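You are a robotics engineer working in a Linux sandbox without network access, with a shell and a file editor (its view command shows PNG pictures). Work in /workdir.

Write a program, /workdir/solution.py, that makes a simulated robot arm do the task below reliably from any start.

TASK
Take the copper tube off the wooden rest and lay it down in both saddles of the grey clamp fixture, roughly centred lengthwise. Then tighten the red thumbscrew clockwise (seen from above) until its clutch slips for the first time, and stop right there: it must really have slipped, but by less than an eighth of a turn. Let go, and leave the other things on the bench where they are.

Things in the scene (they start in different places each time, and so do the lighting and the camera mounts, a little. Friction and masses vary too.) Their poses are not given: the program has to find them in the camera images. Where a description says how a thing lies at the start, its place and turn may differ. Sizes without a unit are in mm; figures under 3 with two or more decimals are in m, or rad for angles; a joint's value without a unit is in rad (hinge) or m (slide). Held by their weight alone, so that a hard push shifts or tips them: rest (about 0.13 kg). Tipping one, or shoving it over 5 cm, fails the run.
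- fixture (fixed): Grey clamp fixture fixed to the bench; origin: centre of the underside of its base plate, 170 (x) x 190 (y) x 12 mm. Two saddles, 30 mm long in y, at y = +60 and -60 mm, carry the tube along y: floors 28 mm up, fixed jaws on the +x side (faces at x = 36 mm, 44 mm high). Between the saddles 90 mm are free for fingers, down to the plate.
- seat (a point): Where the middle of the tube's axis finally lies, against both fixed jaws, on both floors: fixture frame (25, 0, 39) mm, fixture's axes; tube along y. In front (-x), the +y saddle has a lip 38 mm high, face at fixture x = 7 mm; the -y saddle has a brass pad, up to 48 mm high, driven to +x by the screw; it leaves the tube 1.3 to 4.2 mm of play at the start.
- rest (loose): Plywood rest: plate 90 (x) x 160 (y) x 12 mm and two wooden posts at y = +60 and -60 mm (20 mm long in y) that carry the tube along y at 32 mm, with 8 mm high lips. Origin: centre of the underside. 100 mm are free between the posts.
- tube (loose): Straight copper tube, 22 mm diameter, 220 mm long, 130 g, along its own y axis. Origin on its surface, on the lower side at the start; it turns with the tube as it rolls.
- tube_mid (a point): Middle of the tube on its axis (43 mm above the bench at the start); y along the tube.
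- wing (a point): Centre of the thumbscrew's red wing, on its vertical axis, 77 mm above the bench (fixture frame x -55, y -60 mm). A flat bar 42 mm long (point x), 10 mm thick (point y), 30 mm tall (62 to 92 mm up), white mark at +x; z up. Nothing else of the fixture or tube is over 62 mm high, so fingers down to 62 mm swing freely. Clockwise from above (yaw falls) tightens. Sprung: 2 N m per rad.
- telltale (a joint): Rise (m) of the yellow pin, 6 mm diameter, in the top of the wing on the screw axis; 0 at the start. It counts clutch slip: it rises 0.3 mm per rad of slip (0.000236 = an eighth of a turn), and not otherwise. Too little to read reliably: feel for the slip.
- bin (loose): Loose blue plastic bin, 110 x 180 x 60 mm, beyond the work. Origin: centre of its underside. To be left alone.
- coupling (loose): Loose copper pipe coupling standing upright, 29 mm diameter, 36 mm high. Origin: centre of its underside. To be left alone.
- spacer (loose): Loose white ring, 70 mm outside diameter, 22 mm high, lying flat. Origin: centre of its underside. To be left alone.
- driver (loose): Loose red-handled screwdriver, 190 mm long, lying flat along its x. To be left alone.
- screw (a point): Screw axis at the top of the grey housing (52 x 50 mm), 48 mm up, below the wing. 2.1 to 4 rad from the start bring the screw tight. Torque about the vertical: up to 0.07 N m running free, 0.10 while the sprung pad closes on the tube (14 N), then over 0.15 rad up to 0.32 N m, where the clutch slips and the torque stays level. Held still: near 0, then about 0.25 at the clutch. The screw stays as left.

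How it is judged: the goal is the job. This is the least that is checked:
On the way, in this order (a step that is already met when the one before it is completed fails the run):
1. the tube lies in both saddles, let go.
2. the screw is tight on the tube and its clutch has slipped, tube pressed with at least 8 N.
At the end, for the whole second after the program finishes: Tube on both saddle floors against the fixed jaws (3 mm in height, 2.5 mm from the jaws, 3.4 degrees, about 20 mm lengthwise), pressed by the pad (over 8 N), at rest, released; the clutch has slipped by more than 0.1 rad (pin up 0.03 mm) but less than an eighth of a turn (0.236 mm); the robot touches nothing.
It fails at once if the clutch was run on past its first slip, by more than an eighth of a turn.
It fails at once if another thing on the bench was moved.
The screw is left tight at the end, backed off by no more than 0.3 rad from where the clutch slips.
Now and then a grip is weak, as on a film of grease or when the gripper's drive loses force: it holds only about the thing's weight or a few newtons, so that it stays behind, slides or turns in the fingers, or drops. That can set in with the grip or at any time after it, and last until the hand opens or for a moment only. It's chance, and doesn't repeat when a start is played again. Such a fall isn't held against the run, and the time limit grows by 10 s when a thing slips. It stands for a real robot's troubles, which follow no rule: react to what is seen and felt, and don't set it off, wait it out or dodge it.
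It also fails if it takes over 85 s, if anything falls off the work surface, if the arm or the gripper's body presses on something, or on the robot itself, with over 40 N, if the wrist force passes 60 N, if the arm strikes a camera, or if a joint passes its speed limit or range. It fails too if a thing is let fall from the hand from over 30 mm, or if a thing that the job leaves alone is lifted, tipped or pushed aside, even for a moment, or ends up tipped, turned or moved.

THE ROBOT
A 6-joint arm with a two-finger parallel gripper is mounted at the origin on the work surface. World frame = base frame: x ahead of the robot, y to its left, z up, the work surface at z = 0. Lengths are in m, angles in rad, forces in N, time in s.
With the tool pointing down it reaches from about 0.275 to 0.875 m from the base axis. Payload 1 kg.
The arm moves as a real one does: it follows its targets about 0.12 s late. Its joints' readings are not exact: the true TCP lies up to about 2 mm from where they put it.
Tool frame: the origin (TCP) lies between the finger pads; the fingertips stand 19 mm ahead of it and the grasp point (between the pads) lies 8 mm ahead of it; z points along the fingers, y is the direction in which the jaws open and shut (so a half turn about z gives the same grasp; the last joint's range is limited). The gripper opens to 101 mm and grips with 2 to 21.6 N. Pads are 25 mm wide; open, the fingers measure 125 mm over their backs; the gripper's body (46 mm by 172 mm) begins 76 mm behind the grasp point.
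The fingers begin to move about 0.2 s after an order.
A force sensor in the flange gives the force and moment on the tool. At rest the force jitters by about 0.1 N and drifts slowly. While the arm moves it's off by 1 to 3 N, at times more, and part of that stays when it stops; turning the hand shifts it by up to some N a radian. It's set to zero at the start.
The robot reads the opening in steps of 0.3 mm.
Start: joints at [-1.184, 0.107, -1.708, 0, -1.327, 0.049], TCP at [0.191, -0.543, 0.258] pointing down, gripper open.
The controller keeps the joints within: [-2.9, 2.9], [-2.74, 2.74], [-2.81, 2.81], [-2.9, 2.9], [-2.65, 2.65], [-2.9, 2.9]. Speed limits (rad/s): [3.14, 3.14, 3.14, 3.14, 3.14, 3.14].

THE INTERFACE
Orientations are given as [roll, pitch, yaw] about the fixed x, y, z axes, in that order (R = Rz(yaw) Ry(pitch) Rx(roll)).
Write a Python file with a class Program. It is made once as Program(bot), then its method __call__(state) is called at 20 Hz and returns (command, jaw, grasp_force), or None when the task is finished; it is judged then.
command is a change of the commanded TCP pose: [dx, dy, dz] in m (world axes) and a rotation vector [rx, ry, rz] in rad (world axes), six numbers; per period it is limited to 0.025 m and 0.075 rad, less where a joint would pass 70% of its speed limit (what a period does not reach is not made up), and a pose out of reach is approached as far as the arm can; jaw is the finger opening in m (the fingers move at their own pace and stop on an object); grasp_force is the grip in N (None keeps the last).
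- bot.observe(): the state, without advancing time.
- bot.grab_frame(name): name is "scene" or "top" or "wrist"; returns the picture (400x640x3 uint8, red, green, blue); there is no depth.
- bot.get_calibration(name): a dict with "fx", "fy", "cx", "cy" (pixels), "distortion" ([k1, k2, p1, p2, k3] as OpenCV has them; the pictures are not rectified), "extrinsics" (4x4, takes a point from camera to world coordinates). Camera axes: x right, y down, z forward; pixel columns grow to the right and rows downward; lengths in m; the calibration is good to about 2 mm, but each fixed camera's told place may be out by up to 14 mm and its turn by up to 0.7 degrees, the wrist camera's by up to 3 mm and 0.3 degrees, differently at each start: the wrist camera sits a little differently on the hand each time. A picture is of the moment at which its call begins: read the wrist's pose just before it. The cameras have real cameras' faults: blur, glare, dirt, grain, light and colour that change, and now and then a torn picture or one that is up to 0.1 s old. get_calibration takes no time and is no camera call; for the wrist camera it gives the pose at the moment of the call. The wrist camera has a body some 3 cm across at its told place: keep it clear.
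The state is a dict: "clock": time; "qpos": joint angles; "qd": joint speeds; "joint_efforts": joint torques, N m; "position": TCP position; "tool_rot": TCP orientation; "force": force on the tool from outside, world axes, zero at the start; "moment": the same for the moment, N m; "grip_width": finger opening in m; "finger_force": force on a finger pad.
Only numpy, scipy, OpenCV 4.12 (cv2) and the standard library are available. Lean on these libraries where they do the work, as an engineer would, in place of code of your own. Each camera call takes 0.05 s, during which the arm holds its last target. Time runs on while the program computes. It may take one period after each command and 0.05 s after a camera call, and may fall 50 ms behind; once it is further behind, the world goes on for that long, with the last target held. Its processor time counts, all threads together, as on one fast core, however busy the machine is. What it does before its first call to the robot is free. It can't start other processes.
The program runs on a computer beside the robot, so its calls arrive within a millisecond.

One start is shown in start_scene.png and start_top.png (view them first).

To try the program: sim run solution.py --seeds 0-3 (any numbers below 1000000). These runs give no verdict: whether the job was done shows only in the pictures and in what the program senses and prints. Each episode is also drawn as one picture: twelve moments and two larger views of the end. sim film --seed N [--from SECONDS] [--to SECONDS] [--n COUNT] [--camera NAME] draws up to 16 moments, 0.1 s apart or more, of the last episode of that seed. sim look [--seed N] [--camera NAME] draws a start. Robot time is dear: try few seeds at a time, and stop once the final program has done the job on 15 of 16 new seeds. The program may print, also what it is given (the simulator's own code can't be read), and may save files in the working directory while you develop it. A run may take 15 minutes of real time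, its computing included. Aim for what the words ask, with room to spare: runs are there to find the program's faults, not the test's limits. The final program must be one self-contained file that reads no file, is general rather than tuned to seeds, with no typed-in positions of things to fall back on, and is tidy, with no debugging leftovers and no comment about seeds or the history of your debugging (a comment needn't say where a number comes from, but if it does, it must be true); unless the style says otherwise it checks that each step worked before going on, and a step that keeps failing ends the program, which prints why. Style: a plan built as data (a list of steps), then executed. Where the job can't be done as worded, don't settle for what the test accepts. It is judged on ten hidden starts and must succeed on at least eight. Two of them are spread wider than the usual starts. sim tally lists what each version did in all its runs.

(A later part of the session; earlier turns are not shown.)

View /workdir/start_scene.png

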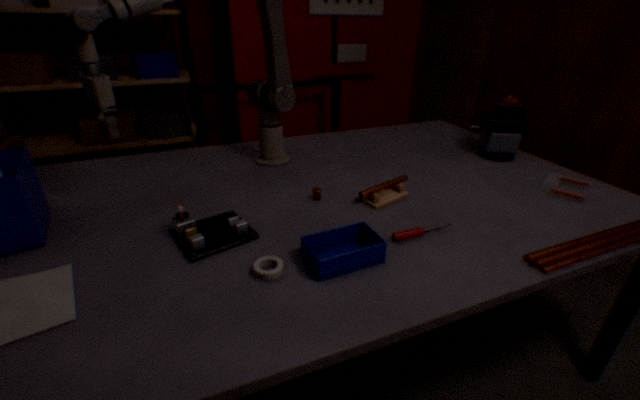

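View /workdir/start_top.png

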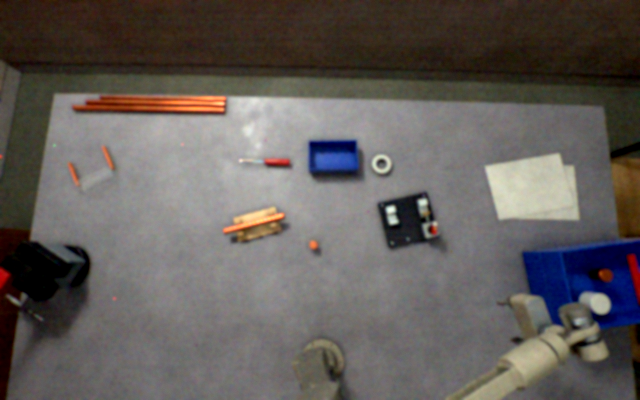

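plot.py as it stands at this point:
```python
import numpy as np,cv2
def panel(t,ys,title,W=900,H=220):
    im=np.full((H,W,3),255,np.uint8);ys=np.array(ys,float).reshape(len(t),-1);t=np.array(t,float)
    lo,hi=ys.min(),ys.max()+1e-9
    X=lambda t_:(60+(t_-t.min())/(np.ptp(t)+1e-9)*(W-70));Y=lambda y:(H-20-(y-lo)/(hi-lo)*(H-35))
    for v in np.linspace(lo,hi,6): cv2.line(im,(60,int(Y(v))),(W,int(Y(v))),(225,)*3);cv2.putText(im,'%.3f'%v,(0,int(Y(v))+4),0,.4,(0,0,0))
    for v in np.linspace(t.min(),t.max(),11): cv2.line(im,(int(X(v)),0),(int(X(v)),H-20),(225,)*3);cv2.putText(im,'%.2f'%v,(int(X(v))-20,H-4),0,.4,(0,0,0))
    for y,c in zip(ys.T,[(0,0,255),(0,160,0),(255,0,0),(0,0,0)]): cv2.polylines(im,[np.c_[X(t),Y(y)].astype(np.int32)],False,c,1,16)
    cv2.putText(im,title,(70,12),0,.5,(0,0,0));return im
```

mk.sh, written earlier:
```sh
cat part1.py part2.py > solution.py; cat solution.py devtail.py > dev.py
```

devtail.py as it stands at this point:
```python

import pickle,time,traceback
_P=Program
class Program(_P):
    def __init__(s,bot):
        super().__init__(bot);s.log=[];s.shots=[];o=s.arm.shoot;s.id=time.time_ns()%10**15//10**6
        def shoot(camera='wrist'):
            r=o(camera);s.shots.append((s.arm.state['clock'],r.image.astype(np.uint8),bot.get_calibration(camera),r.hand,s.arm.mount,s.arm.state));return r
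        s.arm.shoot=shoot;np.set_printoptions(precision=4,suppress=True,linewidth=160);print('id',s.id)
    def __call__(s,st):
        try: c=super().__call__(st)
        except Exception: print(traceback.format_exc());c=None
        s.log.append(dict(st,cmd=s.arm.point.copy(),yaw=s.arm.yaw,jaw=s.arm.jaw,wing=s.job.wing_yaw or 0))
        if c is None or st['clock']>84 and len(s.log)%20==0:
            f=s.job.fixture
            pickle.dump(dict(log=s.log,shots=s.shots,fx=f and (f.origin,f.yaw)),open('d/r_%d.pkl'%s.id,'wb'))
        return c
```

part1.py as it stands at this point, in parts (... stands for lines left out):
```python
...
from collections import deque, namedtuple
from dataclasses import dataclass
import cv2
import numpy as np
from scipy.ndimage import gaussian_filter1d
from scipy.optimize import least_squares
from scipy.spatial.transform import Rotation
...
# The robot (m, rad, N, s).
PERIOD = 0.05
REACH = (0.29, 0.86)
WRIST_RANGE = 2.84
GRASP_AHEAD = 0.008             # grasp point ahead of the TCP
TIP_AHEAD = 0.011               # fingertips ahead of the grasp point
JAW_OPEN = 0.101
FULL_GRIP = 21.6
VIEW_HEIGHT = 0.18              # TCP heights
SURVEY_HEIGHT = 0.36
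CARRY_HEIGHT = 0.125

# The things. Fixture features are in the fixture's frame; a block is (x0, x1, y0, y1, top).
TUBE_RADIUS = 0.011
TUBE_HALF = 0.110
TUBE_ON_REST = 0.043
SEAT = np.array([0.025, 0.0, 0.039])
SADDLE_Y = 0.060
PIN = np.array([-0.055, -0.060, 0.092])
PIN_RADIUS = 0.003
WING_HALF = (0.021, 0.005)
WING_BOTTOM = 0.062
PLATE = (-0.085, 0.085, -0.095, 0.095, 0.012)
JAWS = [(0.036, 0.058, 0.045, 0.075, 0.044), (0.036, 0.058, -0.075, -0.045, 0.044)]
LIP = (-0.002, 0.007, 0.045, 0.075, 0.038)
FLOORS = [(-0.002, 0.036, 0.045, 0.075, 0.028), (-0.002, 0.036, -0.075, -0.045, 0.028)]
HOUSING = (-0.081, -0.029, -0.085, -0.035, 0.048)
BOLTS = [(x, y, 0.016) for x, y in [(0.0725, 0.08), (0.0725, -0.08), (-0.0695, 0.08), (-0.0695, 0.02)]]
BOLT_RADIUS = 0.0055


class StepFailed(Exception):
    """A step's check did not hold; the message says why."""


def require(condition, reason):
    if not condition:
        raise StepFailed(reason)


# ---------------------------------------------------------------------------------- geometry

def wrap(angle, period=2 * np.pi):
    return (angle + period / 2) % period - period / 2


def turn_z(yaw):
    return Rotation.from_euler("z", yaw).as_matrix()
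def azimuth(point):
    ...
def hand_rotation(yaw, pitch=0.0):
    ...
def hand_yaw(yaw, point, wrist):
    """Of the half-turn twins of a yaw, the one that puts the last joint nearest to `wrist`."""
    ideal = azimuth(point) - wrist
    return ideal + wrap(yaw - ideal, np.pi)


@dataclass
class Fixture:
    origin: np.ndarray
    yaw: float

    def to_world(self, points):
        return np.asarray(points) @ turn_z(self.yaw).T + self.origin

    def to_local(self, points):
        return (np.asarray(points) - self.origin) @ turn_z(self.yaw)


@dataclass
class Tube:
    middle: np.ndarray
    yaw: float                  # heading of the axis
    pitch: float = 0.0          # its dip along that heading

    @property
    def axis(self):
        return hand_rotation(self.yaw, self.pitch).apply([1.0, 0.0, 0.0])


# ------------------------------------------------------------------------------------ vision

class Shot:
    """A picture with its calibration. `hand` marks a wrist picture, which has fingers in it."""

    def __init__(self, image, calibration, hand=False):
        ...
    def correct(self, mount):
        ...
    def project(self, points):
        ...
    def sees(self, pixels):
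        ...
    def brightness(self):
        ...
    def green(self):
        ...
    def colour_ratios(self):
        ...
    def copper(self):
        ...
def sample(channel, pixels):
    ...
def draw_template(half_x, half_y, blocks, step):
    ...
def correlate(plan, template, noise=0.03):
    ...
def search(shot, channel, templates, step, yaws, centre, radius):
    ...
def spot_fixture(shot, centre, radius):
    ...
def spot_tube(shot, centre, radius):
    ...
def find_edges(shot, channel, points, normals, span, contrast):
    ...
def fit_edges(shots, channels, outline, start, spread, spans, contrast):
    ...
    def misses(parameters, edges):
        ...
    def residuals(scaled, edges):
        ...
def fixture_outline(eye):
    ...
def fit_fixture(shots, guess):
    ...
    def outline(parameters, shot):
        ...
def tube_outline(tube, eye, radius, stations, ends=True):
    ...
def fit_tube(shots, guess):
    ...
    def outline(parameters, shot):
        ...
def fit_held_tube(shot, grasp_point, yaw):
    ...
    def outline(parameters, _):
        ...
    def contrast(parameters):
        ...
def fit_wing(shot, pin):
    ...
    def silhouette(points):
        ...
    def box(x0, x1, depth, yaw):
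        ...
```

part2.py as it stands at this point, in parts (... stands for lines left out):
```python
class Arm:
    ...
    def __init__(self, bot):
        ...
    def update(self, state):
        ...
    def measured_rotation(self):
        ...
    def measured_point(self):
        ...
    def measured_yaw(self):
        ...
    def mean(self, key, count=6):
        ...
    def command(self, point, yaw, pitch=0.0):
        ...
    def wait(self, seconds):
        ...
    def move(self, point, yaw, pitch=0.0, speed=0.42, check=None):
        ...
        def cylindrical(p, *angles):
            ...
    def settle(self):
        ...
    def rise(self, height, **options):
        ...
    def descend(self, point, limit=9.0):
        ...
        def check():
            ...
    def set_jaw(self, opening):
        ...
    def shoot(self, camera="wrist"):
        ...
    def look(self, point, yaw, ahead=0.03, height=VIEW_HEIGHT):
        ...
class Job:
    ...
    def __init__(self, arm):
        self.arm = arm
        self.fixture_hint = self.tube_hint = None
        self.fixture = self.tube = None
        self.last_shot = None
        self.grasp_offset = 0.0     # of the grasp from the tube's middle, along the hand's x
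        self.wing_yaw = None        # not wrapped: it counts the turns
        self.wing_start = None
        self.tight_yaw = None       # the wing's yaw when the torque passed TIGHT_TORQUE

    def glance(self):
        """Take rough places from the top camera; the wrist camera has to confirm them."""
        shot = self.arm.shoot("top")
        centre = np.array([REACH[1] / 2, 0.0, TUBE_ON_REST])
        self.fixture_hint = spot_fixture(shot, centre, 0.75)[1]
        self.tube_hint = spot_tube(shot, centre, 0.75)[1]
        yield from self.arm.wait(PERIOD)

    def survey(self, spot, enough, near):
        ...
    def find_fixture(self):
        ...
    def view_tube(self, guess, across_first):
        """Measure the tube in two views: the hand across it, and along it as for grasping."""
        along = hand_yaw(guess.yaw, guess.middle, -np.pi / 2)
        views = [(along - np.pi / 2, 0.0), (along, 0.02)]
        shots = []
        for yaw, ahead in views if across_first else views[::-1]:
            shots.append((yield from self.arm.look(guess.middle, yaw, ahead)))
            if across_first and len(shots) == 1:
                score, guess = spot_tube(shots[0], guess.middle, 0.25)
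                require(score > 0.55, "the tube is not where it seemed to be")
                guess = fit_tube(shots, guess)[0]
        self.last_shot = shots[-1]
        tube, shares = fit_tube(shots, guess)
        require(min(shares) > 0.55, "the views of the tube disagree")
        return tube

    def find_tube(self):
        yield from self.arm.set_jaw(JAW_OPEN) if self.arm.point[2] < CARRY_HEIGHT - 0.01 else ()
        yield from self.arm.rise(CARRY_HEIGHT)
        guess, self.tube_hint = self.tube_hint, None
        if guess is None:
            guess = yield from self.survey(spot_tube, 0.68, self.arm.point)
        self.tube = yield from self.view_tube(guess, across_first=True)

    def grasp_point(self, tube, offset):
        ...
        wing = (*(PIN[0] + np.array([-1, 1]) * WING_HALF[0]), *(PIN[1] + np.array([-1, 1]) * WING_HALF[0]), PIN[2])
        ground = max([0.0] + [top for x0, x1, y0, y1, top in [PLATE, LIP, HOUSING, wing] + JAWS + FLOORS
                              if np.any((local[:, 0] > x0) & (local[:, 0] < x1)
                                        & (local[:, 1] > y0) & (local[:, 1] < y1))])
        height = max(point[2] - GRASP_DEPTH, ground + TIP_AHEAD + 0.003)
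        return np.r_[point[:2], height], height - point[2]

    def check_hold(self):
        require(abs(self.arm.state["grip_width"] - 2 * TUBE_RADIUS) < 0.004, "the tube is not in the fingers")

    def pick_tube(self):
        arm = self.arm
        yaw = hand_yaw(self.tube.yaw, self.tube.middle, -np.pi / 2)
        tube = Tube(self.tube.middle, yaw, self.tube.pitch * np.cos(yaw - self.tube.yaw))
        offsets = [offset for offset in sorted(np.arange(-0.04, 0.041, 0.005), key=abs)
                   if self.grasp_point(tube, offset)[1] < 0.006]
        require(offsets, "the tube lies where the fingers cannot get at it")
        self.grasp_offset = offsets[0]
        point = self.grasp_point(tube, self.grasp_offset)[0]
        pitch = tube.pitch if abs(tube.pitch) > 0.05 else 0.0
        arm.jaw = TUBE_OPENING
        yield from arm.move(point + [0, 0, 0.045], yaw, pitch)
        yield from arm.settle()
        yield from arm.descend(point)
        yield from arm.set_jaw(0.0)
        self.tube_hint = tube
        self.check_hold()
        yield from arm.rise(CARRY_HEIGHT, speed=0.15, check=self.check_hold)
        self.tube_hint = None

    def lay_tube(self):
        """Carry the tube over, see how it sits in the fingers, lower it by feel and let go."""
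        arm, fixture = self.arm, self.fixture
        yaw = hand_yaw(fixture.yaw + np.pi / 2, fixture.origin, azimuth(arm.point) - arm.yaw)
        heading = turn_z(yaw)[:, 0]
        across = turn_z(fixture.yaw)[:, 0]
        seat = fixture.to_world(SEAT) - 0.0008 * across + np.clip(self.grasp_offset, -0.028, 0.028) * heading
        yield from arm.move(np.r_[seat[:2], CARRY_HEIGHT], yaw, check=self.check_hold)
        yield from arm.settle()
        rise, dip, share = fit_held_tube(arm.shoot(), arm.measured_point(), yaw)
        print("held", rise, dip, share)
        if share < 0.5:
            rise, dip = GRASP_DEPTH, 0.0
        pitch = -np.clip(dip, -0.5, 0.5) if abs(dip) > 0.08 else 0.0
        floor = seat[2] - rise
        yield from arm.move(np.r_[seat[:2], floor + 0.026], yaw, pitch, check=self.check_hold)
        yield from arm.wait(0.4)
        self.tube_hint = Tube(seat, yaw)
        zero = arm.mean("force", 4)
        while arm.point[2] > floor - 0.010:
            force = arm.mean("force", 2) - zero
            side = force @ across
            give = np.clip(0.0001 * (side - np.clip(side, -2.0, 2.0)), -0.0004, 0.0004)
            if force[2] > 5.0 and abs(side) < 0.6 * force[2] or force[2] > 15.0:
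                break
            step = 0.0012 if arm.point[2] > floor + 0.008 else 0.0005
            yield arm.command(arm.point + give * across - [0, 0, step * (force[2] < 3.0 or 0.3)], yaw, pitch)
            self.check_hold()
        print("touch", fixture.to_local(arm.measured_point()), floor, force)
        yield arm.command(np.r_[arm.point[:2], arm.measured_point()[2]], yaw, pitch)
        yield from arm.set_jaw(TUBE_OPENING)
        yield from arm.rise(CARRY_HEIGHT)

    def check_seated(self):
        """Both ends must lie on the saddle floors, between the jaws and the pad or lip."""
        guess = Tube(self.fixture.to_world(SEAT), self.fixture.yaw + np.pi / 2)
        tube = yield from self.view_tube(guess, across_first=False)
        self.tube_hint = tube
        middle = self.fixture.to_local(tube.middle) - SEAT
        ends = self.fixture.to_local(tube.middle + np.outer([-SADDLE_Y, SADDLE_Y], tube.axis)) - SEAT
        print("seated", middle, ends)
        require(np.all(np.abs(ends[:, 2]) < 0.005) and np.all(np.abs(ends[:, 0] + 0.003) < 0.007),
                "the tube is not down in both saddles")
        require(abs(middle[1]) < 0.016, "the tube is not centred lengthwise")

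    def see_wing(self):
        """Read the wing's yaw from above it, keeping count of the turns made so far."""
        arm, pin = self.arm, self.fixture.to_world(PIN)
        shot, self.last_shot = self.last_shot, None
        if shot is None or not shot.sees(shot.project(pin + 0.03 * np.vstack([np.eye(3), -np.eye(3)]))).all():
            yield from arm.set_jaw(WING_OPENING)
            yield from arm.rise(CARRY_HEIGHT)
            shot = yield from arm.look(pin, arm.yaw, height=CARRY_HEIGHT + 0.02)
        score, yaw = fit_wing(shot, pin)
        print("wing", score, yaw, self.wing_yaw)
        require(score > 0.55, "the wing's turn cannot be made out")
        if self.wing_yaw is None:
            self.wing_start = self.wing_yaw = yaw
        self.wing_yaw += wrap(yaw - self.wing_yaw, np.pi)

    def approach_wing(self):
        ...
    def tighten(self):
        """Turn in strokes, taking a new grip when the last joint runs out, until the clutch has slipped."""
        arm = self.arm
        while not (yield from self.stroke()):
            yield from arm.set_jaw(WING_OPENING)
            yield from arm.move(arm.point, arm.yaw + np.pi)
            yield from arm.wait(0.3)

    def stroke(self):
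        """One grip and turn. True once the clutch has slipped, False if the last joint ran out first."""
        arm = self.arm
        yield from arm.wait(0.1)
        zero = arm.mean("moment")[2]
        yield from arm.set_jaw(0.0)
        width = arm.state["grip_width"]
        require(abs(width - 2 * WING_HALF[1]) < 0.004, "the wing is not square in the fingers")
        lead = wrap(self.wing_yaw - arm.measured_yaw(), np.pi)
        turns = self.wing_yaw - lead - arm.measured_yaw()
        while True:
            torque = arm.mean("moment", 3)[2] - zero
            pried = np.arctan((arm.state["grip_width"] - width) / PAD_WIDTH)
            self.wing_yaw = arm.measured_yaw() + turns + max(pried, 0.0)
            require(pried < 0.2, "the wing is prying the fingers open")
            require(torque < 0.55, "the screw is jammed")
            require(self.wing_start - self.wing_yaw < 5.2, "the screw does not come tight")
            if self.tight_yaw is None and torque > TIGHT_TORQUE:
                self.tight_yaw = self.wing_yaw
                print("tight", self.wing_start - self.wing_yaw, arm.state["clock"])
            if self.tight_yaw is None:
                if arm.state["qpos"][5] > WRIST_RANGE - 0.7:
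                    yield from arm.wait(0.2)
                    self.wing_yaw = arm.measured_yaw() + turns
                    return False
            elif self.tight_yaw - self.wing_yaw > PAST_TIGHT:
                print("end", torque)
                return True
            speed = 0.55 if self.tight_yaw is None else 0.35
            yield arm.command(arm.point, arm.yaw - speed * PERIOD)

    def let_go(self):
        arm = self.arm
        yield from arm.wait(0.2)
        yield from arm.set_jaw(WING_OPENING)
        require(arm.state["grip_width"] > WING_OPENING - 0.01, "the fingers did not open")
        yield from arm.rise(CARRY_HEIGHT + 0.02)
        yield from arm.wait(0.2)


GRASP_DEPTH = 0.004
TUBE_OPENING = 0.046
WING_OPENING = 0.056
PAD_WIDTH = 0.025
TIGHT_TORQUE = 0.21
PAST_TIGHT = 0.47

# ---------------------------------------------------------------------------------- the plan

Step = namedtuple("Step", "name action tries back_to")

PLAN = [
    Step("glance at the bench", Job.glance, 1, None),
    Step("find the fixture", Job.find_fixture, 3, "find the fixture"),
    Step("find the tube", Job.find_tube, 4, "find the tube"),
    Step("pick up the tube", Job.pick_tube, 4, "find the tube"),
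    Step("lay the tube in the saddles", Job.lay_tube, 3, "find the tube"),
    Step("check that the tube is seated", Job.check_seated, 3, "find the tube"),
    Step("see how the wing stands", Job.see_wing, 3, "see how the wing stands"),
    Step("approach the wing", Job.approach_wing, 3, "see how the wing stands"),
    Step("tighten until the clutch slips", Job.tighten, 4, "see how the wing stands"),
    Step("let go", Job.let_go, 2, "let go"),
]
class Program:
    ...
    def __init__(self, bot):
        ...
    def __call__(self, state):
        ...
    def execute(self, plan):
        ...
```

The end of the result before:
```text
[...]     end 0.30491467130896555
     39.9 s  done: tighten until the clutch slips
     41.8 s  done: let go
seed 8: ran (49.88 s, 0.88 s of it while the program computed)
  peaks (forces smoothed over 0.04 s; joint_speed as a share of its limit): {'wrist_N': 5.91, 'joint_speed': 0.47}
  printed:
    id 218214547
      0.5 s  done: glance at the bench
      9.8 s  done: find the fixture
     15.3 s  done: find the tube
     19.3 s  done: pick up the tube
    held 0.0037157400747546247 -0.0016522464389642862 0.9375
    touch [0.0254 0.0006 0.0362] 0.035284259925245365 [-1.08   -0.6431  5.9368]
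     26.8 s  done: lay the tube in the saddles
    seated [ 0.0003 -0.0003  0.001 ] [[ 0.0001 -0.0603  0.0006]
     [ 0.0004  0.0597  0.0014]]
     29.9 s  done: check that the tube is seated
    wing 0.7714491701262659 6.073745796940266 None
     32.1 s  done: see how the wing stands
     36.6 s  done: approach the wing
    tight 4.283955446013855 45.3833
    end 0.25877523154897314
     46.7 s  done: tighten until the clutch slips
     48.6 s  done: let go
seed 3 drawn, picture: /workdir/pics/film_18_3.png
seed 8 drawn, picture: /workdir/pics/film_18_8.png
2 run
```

```bash
cd /workdir; sed -i 's/s.id=time.time_ns()%10\*\*15\/\/10\*\*6/s.id=int(abs(bot.get_calibration("top")["extrinsics"][0,3])*1e7)%100000/' devtail.py; cat > v4.py <<'E'
import pickle,sys,numpy as np,cv2
from plot import *
cols=[]
for a in sys.argv[1:]:
    i,t0,t1=a.split(':');L=[s for s in pickle.load(open('d/r_%s.pkl'%i,'rb'))['log'] if float(t0)<s['clock']<float(t1)];g=lambda k:np.array([s[k] for s in L]);t=g('clock')
    cols.append(np.vstack([panel(t,g('force'),'F '+i),panel(t,g('moment')[:,:2],'Mxy'),panel(t,np.c_[g('moment')[:,2],g('joint_efforts')[:,5]],'Mz eff6'),panel(t,g('qpos')[:,5],'q6',H=120),panel(t,np.clip(g('grip_width'),0,.03),'w'),panel(t,g('finger_force'),'ff',H=150),panel(t,np.clip(g('position')-g('cmd')-[0,0,.008],-.004,.004),'err',H=150)]))
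cv2.imwrite('m.png',np.hstack(cols))
E
python3 v4.py 218214547:14:28 218214547:35:50
```

View /workdir/m.png

View /workdir/pics/film_18_8.png

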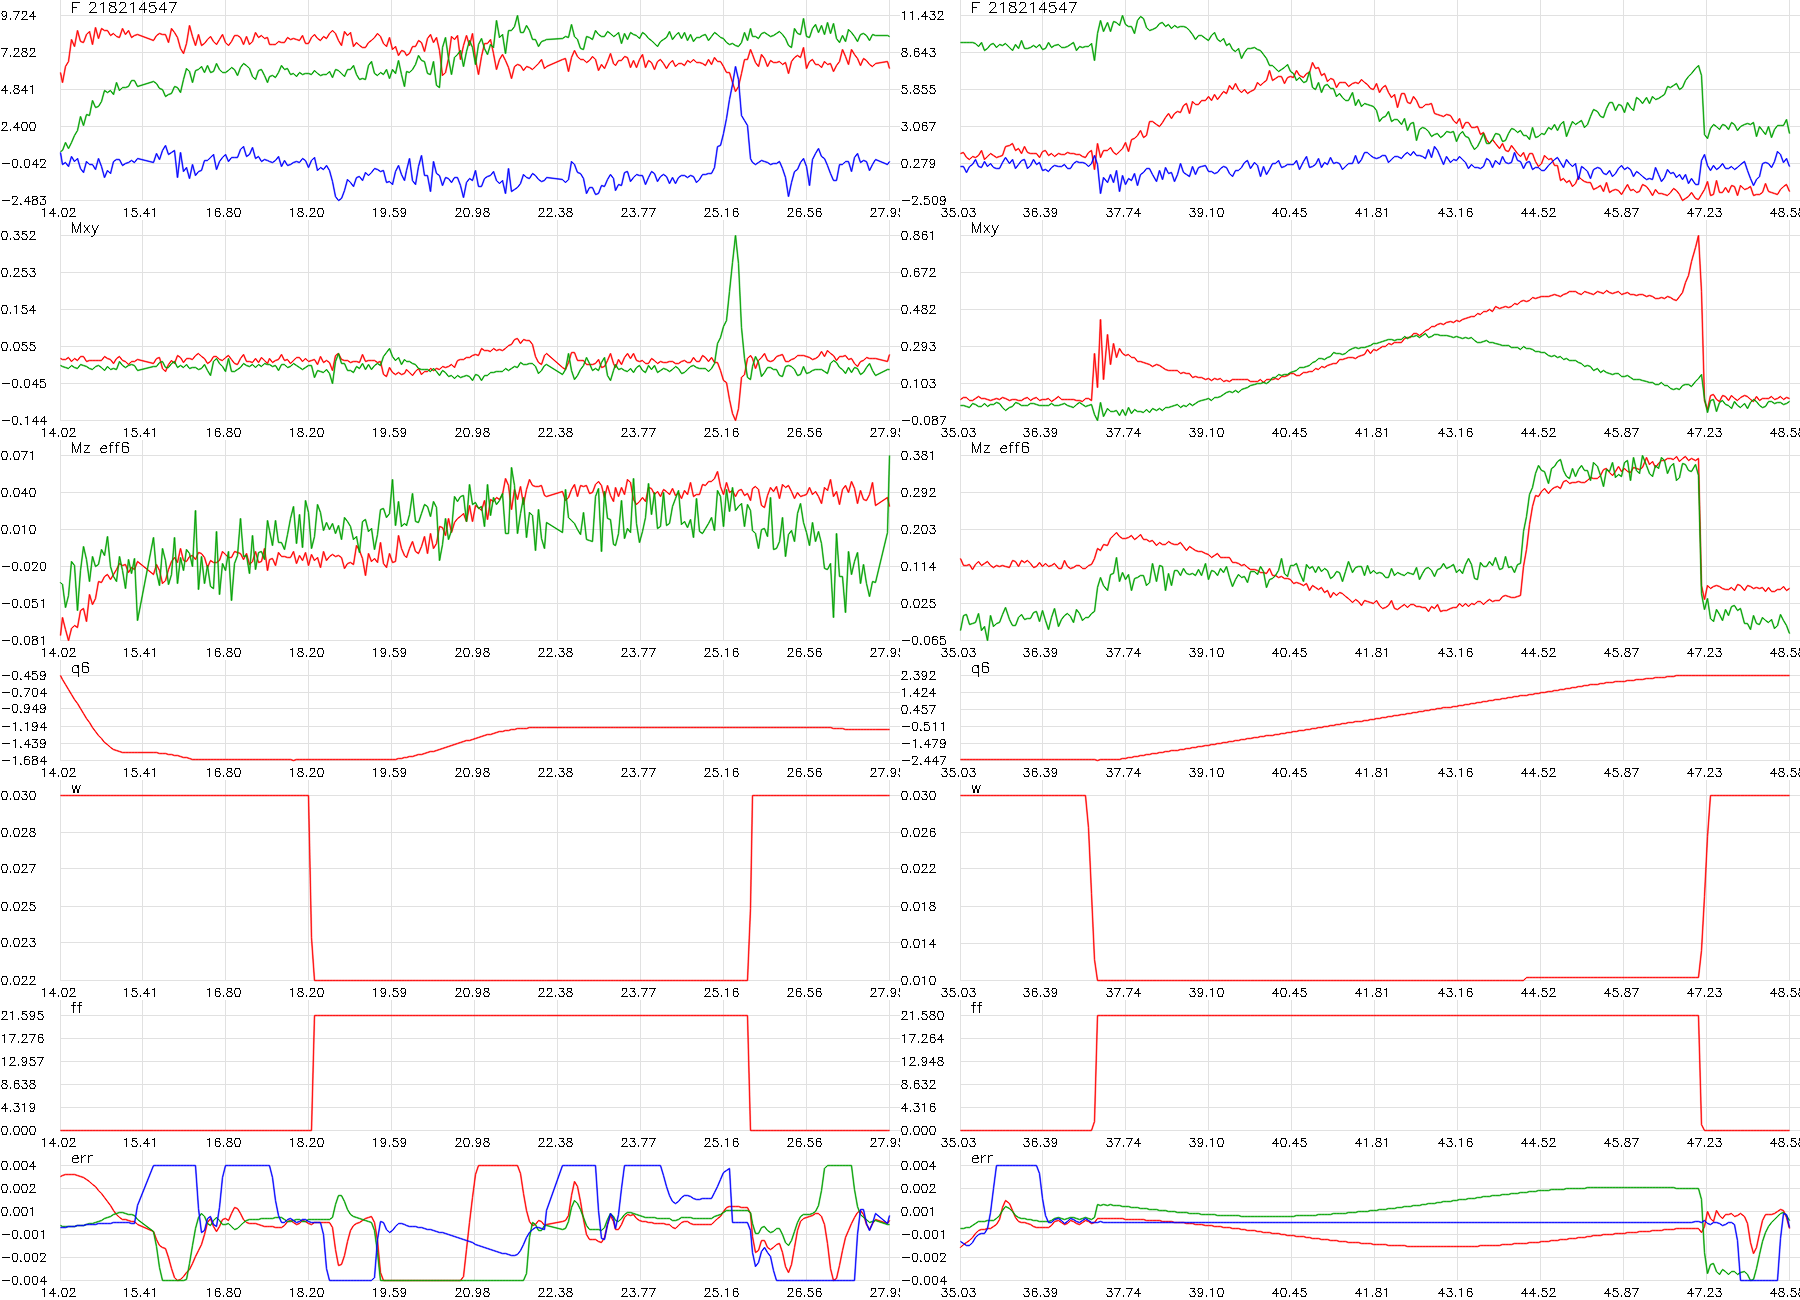

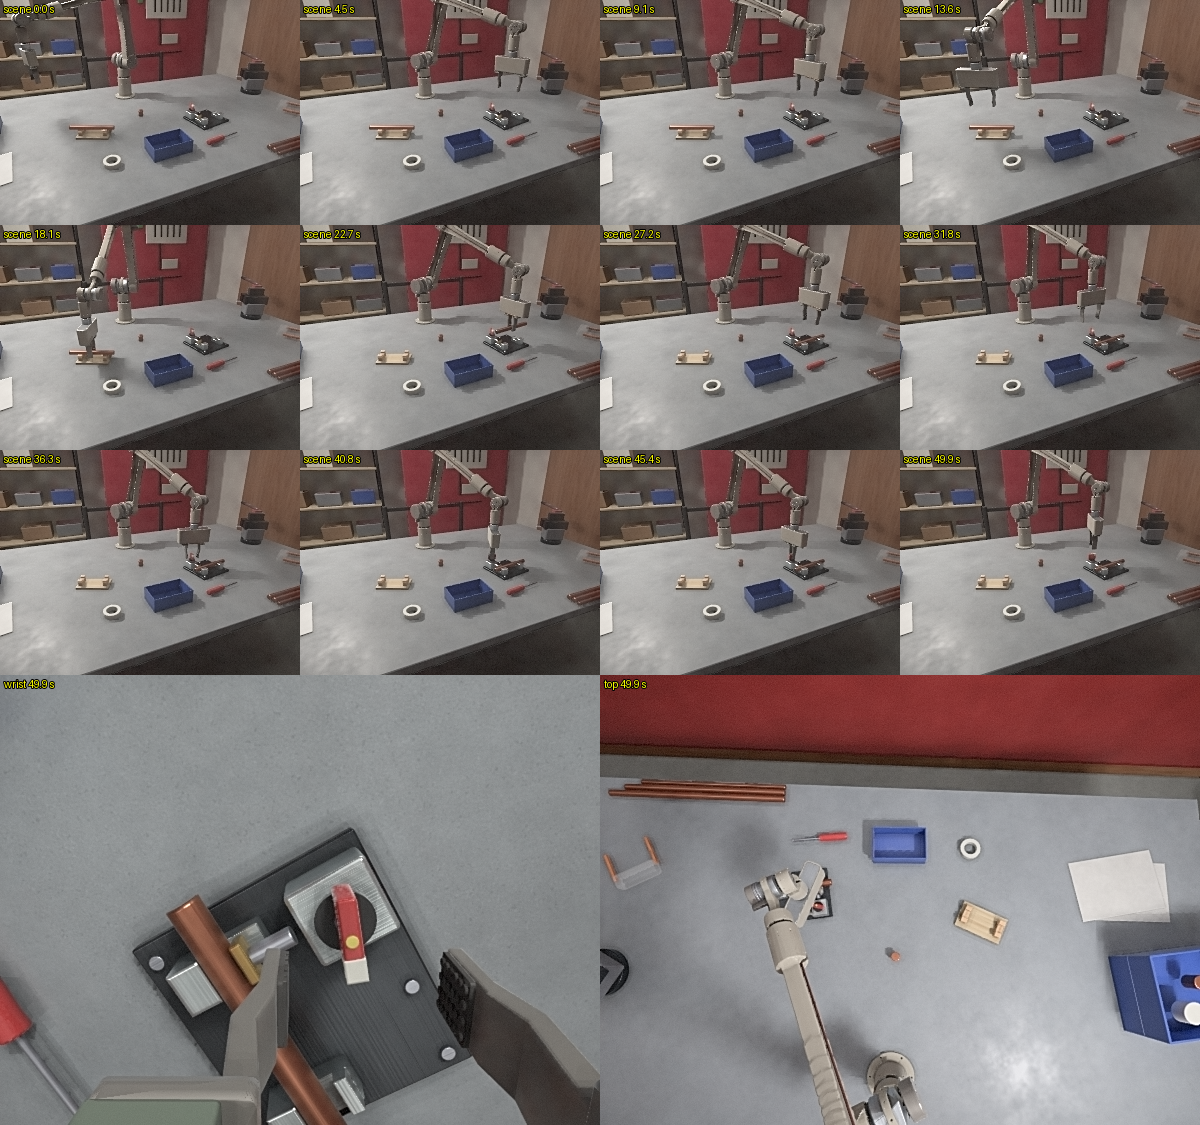

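```bash
cd /workdir; python3 - <<'E'
import re
s=open('part1.py').read()
s=s.replace("class Fixture:\n","class Frame:\n    \"\"\"The pose of a thing that stands on the bench.\"\"\"\n").replace("Fixture(","Frame(")
s=s.replace('''BOLT_RADIUS = 0.0055
''','''BOLT_RADIUS = 0.0055
WING_SWEEP = (-0.077, -0.033, -0.082, -0.038, 0.092)
FIXTURE_BLOCKS = [PLATE, LIP, HOUSING, WING_SWEEP] + JAWS + FLOORS
REST_BLOCKS = [(-0.045, 0.045, -0.08, 0.08, 0.012),
               (-0.03, 0.03, 0.05, 0.07, 0.04), (-0.03, 0.03, -0.07, -0.05, 0.04)]

# The work.
TUBE_OPENING = 0.046
WING_OPENING = 0.056
GRASP_DEPTH = 0.004             # grasp point below the tube's axis, so that a short slide is harmless
TIGHT_TORQUE = 0.21             # midway up the ramp from 0.10 N m to the clutch's 0.32 N m
JAM_TORQUE = 0.50
LOADED_TURN = 0.36              # turn above TIGHT_TORQUE: the rest of the ramp, then about 0.3 rad of slip
''').replace("FULL_GRIP = 21.6\n","FULL_GRIP = 21.6\nPAD_WIDTH = 0.025\nWRIST_FRICTION = 0.025          # N m, of the last joint turning unloaded\n")
s=s.replace("VIEW_HEIGHT = 0.18              # TCP heights","VIEW_HEIGHT = 0.18              # heights of the grasp point")
s=s.replace("Fixture features are in the fixture's frame;","Each one's features are in its own frame;")
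s=s.replace('''        return (np.asarray(points) - self.origin) @ turn_z(self.yaw)
''','''        return (np.asarray(points) - self.origin) @ turn_z(self.yaw)

    def height_under(self, points, blocks):
        """The top of the highest of its blocks that lies under any of the points."""
        x, y, _ = self.to_local(points).T
        return max([0.0] + [top for x0, x1, y0, y1, top in blocks
                            if np.any((x > x0) & (x < x1) & (y > y0) & (y < y1))])
''')
open('part1.py','w').write(s)

s=open('part2.py').read()
def cut(a,b,new):
    global s
    i=s.index(a);j=s.index(b,i);s=s[:i]+new+s[j:]
cut("GRASP_DEPTH = 0.004","# ------------------------------------------------------------------------------"+"---- the plan","")
cut("        self.fixture = self.tube = None","    def glance",'''        self.fixture = self.rest = self.tube = None
        self.grasp_choices = deque([0.0, 0.025, -0.025])
        self.grasp_offset = 0.0     # of the grasp from the tube's middle, along the hand's x
        self.wing_yaw = None        # not wrapped: it counts the turns
        self.wing_start = self.wing_furthest = None
        self.loaded_turn = 0.0      # how far the wing has advanced above TIGHT_TORQUE

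''')
s=s.replace("        self.last_shot = shots[-1]\n","")
cut("    def find_tube","    def check_hold",'''    def back_away(self, opening):
        """If the hand is down among things, let go and rise."""
        if self.arm.point[2] < CARRY_HEIGHT - 0.01:
            yield from self.arm.set_jaw(opening)
            yield from self.arm.rise(CARRY_HEIGHT)

    def find_tube(self):
        yield from self.back_away(TUBE_OPENING)
        guess, self.tube_hint = self.tube_hint, None
        if guess is None:
            guess = yield from self.survey(spot_tube, 0.68, self.arm.point)
        self.tube = yield from self.view_tube(guess, across_first=True)
        print("tube", self.tube)
        if self.rest is None:
            self.rest = Frame(np.r_[self.tube.middle[:2], 0.0], self.tube.yaw - np.pi / 2)

    def plan_grasp(self, tube):
        """The offset along the tube, and the grasp point, at which the fingers clear what lies below."""
        footprint = np.array([[x, y, 0] for x in np.linspace(-0.016, 0.016, 5)
                              for y in np.linspace(-0.036, 0.036, 13)]) @ turn_z(tube.yaw).T
        for offset in sorted(np.linspace(-0.04, 0.04, 17), key=lambda o: abs(o - self.grasp_choices[0])):
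            point = tube.middle + offset * tube.axis
            ground = max(self.fixture.height_under(point + footprint, FIXTURE_BLOCKS),
                         self.rest.height_under(point + footprint, REST_BLOCKS))
            height = max(point[2] - GRASP_DEPTH, ground + TIP_AHEAD + 0.003)
            if height < point[2] + 0.007:
                return offset, np.r_[point[:2], height]
        raise StepFailed("the tube lies where the fingers cannot get at it")

''')
cut("        offsets = [offset for","        pitch = tube.pitch if",'''        self.tube_hint = tube
        self.grasp_offset, point = self.plan_grasp(tube)
''')
s=s.replace('''        yield from arm.descend(point)
        yield from arm.set_jaw(0.0)
        self.tube_hint = tube
''','''        try:
            yield from arm.descend(point)
        except StepFailed:
            self.grasp_choices.rotate(-1)
            raise
        yield from arm.set_jaw(0.0)
''')
cut("        yield from arm.move(np.r_[seat[:2], floor + 0.026]","    def check_seated",'''        self.tube_hint = Tube(seat, yaw)
        yield from arm.move(np.r_[seat[:2], floor + 0.026], yaw, pitch, check=self.check_hold)
        yield from self.lower_by_feel(floor, across)
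        yield from arm.set_jaw(TUBE_OPENING)
        yield from arm.rise(CARRY_HEIGHT)

    def lower_by_feel(self, floor, across):
        """Sink until the tube is borne from below, giving way to pushes along `across`."""
        arm = self.arm
        yield from arm.wait(0.4)
        zero = arm.mean("force", 4)
        while arm.point[2] > floor - 0.008:
            force = arm.mean("force", 2) - zero
            side, up = force @ across, force[2]
            if up > 15.0 or up > max(5.0, abs(side) / 0.6):
                break
            give = np.clip(0.0001 * (side - np.clip(side, -2.0, 2.0)), -0.0004, 0.0004)
            sink = 0.0002 if up > 3.0 else 0.0005 if arm.point[2] < floor + 0.008 else 0.0012
            yield arm.command(arm.point + give * across - [0, 0, sink], arm.yaw, arm.pitch)
        print("touch", self.fixture.to_local(arm.measured_point()), floor, force)
        yield arm.command(arm.measured_point(), arm.yaw, arm.pitch)

''')
cut("        shot, self.last_shot","        print(\"wing\"",'''        yield from self.back_away(WING_OPENING)
        shot = yield from arm.look(pin, arm.yaw, height=CARRY_HEIGHT + 0.02)
        score, yaw = fit_wing(shot, pin)
''')
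s=s.replace("self.wing_start = self.wing_yaw = yaw","self.wing_start = self.wing_furthest = self.wing_yaw = yaw")
cut("    def stroke","    def let_go",'''    def stroke(self):
        """One grip and turn. True once the clutch has slipped, False if the last joint ran out first.

        The torque is read from the last joint's effort: the flange sensor's moment drifts by
        as much as the whole ramp while the hand turns.
        """
        arm = self.arm
        yield from arm.set_jaw(0.0)
        width = arm.state["grip_width"]
        require(abs(width - 2 * WING_HALF[1]) < 0.003, "the wing is not square in the fingers")
        half_turns = np.pi * np.round((self.wing_yaw - arm.measured_yaw()) / np.pi)
        centre = arm.point
        while True:
            torque = np.median([state["joint_efforts"][5] for state in arm.recent][-3:]) - WRIST_FRICTION
            loaded = torque > TIGHT_TORQUE
            lag = np.arctan(max(arm.state["grip_width"] - width, 0.0) / PAD_WIDTH)
            self.wing_yaw = arm.measured_yaw() + half_turns + lag
            if loaded:
                self.loaded_turn += max(self.wing_furthest - self.wing_yaw, 0.0)
            self.wing_furthest = min(self.wing_furthest, self.wing_yaw)
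            require(torque < JAM_TORQUE, "the screw is jammed")
            if self.loaded_turn > LOADED_TURN:
                return True
            require(lag < 0.15, "the wing is prying the fingers open")
            require(self.wing_start - self.wing_yaw < 5.0, "the screw does not come tight")
            if arm.state["qpos"][5] > WRIST_RANGE - (0.05 if loaded else 0.65):
                return False
            # The hand drifts to where the screw's axis holds it, instead of straining against it.
            drift = arm.point - centre + 0.1 * (arm.measured_point() - arm.point)
            speed = 0.3 if loaded else 0.55
            yield arm.command(centre + np.clip(drift, -0.004, 0.004) * [1, 1, 0], arm.yaw - speed * PERIOD)

''')
s=s.replace("        yield from arm.wait(0.2)\n        yield from arm.set_jaw(WING_OPENING)","        yield from arm.set_jaw(WING_OPENING)")
open('part2.py','w').write(s)
E
cat > an.py <<'E'
# independent estimate of slip: piecewise-linear fit of the flange moment (not used by the program) against hand angle
import pickle,sys,glob,os,numpy as np
from scipy.optimize import least_squares
fs=['d/r_%s.pkl'%a for a in sys.argv[1:]]
for f in fs:
    D=pickle.load(open(f,'rb'));L=D['log'];g=lambda k:np.array([s[k] for s in L])
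    w,ff,t,q,M,e=g('grip_width'),g('finger_force'),g('clock'),g('qpos')[:,5],g('moment')[:,2],g('joint_efforts')[:,5]
    on=np.where((w<.014)&(w>.007)&(ff>1)&(g('wing')!=0))[0]
    if not len(on): print(f,'no turn');continue
    seg=np.split(on,np.where(np.diff(on)>1)[0]+1);k=seg[-1];qe=q[k].max();k=k[(q[k]>qe-1.2)][:-3]
    m=lambda p:p[0]+p[1]*(q[k]-qe)+p[2]*np.clip((q[k]-p[3])/(p[4]-p[3]),0,1)
    o=min((least_squares(lambda p:m(p)-M[k],[.1,0,.22,qe-a-.15,qe-a]) for a in (.2,.4,.7,.9)),key=lambda o:o.cost).x
    weak=((g('jaw')==0)&(w>.005)&(w<.03)&(ff<18))
    print(f,'T %.1f strokes %d ramp %.2f rad %.2f Nm  SLIP %.2f | eff free %.3f max %.3f level %.3f | turned %.2f q6 %.2f..%.2f weak ticks %d'%(t[-1],len(seg),o[4]-o[3],o[2],qe-o[4],e[k][q[k]<o[3]].mean(),e[k][q[k]<o[3]-.02].max(initial=0),e[k][q[k]>o[4]].mean(),np.ptp(g('wing')[on]),q.min(),q.max(),weak.sum()))
E
cat > go.sh <<'E'
sh mk.sh; sim run ${2:-dev.py} --seeds $1 > out.txt; grep -v 'done: \(glance\|find the fix\|see how\|approach\|check\|pick\)' out.txt; python3 an.py $(awk '/^ *id /{print $2}' out.txt) 2>&1 | grep -v -i 'warn\|ret = \|return _'
E
sh go.sh 4-9
```

```text
seed 4: ran (42.92 s, 0.92 s of it while the program computed)
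  peaks (forces smoothed over 0.04 s; joint_speed as a share of its limit): {'wrist_N': 6.17, 'joint_speed': 0.46}
  printed:
    id 98031
    tube Tube(middle=array([ 0.4743, -0.1885,  0.0437]), yaw=np.float64(1.4741979978272928), pitch=np.float64(0.00207759303000489))
     14.5 s  done: find the tube
    held 0.0035929957421249174 -0.013451298242509785 0.9375
    touch [0.0251 0.0008 0.036 ] 0.03540700425787508 [-1.9231 -0.5442  5.9543]
     25.3 s  done: lay the tube in the saddles
    seated [-0.     -0.0006  0.0008] [[-0.0004 -0.0606 -0.0002]
     [ 0.0003  0.0594  0.0017]]
    wing 0.8174348980232947 4.572762640225143 None
     39.9 s  done: tighten until the clutch slips
     41.6 s  done: let go
seed 5: ran (39.02 s, 0.97 s of it while the program computed)
  peaks (forces smoothed over 0.04 s; joint_speed as a share of its limit): {'wrist_N': 5.27, 'joint_speed': 0.6}
  printed:
    id 15379
    tube Tube(middle=array([0.606 , 0.0992, 0.0441]), yaw=np.float64(1.10216777150837), pitch=np.float64(0.002002268410589699))
     11.9 s  done: find the tube
    held 0.0036716402773214587 0.00037967712989669906 0.8333333333333334
    touch [ 0.0261 -0.0008  0.0363] 0.03532835972267854 [-0.671   0.2158  5.6953]
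     22.2 s  done: lay the tube in the saddles
    seated [ 0.0007 -0.001   0.0021] [[ 0.0006 -0.061   0.0016]
     [ 0.0009  0.059   0.0025]]
    wing 0.8496492067975351 4.363323129985824 None
     36.0 s  done: tighten until the clutch slips
     37.7 s  done: let go
seed 6: ran (59.75 s, 1.75 s of it while the program computed)
  peaks (forces smoothed over 0.04 s; joint_speed as a share of its limit): {'wrist_N': 6.68, 'joint_speed': 0.47}
  printed:
    id 48746
    tube Tube(middle=array([ 0.524 , -0.2213,  0.0438]), yaw=np.float64(1.737812600352084), pitch=np.float64(-0.006563892287241819))
     13.7 s  done: find the tube
    held 0.0015618447736905172 0.006664000714921785 0.7916666666666666
    touch [0.0252 0.0006 0.0358] 0.037438155226309486 [-1.8639 -0.3268  5.9023]
     24.3 s  done: lay the tube in the saddles
    seated [0.0053 0.001  0.0073] [[ 0.005  -0.059   0.0075]
     [ 0.0055  0.061   0.007 ]]
     27.4 s  failed: check that the tube is seated: the tube is not down in both saddles
    tube Tube(middle=array([0.5526, 0.1913, 0.0447]), yaw=np.float64(1.5101327515626148), pitch=np.float64(-0.0034329092183369644))
     30.5 s  done: find the tube
    held -0.0015117152686488472 -0.004353294415784215 0.7708333333333334
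    touch [0.0251 0.0006 0.0398] 0.04051171526864885 [-1.2135 -0.6654  5.5581]
     39.7 s  done: lay the tube in the saddles
    seated [ 0.0052 -0.0002  0.0075] [[ 0.0049 -0.0602  0.0074]
     [ 0.0055  0.0598  0.0076]]
     42.8 s  failed: check that the tube is seated: the tube is not down in both saddles
    tube Tube(middle=array([0.5523, 0.1897, 0.0456]), yaw=np.float64(1.5086893571314106), pitch=np.float64(-0.004459241212568993))
     45.8 s  done: find the tube
    held -0.0033241859748548985 -0.0030744284242044395 0.75
    touch [0.025  0.0005 0.0407] 0.0423241859748549 [-1.2403 -0.8901  5.6547]
     55.0 s  done: lay the tube in the saddles
    seated [0.0052 0.0006 0.0081] [[ 0.0051 -0.0594  0.0086]
     [ 0.0053  0.0606  0.0075]]
     58.1 s  failed: check that the tube is seated: the tube is not down in both saddles
    Giving up: could not check that the tube is seated in 3 tries: the tube is not down in both saddles
seed 7: ran (46.13 s, 0.93 s of it while the program computed)
  peaks (forces smoothed over 0.04 s; joint_speed as a share of its limit): {'wrist_N': 5.59, 'joint_speed': 0.48}
  printed:
    id 26984
    tube Tube(middle=array([0.5454, 0.2141, 0.0441]), yaw=np.float64(1.5768402611620709), pitch=np.float64(-0.004033266091944647))
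     12.2 s  done: find the tube
    held 0.0041493788359262184 0.021659731711426034 0.8958333333333334
    touch [ 0.0258 -0.0005  0.0363] 0.03485062116407378 [-0.8867  0.6737  5.7278]
     22.9 s  done: lay the tube in the saddles
    seated [ 0.0004 -0.0018  0.0015] [[ 0.0003 -0.0617 -0.0013]
     [ 0.0005  0.0582  0.0043]]
    wing 0.8103490844954374 5.270894341022875 None
     43.1 s  done: tighten until the clutch slips
     44.8 s  done: let go
seed 8: ran (47.53 s, 0.92 s of it while the program computed)
  peaks (forces smoothed over 0.04 s; joint_speed as a share of its limit): {'wrist_N': 5.85, 'joint_speed': 0.47}
  printed:
    id 9077
    tube Tube(middle=array([ 0.4919, -0.2999,  0.0439]), yaw=np.float64(1.1862336953742258), pitch=np.float64(0.006042357257067371))
     15.4 s  done: find the tube
    held 0.003309335093673958 -0.0032124111201460278 0.875
    touch [0.0255 0.0006 0.0361] 0.03569066490632603 [-1.2437 -0.6153  5.9593]
     26.8 s  done: lay the tube in the saddles
    seated [ 0.0001 -0.0003  0.0009] [[ 0.     -0.0603  0.0004]
     [ 0.0002  0.0597  0.0013]]
    wing 0.761217581098615 6.03883921190038 None
     44.5 s  done: tighten until the clutch slips
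     46.2 s  done: let go
seed 9: ran (40.35 s, 0.9 s of it while the program computed)
  peaks (forces smoothed over 0.04 s; joint_speed as a share of its limit): {'wrist_N': 5.43, 'joint_speed': 0.57}
  printed:
    id 60878
    tube Tube(middle=array([0.4623, 0.1462, 0.0435]), yaw=np.float64(1.9243070023860653), pitch=np.float64(0.0037697432661433494))
     12.1 s  done: find the tube
    held 0.0002108226076989081 0.010839085181983676 0.9166666666666666
    touch [ 0.026  -0.0006  0.0363] 0.03878917739230109 [-1.0139 -0.0107  5.0376]
     22.7 s  done: lay the tube in the saddles
    seated [0.0012 0.0004 0.003 ] [[ 0.001  -0.0596  0.0026]
     [ 0.0014  0.0604  0.0035]]
    wing 0.8075931208151518 4.956735075663896 None
     37.4 s  done: tighten until the clutch slips
     39.0 s  done: let go
seed 4 drawn, picture: /workdir/pics/film_24_4.png
seed 5 drawn, picture: /workdir/pics/film_24_5.png
seed 6 drawn, picture: /workdir/pics/film_24_6.png
seed 7 drawn, picture: /workdir/pics/film_24_7.png
seed 8 drawn, picture: /workdir/pics/film_24_8.png
seed 9 drawn, picture: /workdir/pics/film_24_9.png
6 run
d/r_98031.pkl T 41.6 strokes 1 ramp 0.11 rad 0.23 Nm  SLIP 0.34 | eff free 0.111 max 0.140 level 0.348 | turned 2.98 q6 -1.80..1.89 weak ticks 4
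d/r_15379.pkl T 37.7 strokes 1 ramp 0.11 rad 0.24 Nm  SLIP 0.35 | eff free 0.109 max 0.129 level 0.344 | turned 2.66 q6 -1.95..1.67 weak ticks 4
d/r_48746.pkl no turn
d/r_26984.pkl T 44.8 strokes 2 ramp 0.12 rad 0.22 Nm  SLIP 0.40 | eff free 0.104 max 0.127 level 0.348 | turned 3.64 q6 -1.94..2.27 weak ticks 7
d/r_9077.pkl T 46.2 strokes 1 ramp 0.12 rad 0.24 Nm  SLIP 0.35 | eff free 0.111 max 0.145 level 0.351 | turned 4.03 q6 -2.41..1.69 weak ticks 4
d/r_60878.pkl T 39.0 strokes 1 ramp 0.11 rad 0.22 Nm  SLIP 0.39 | eff free 0.102 max 0.120 level 0.345 | turned 2.99 q6 -2.08..1.66 weak ticks 4
```

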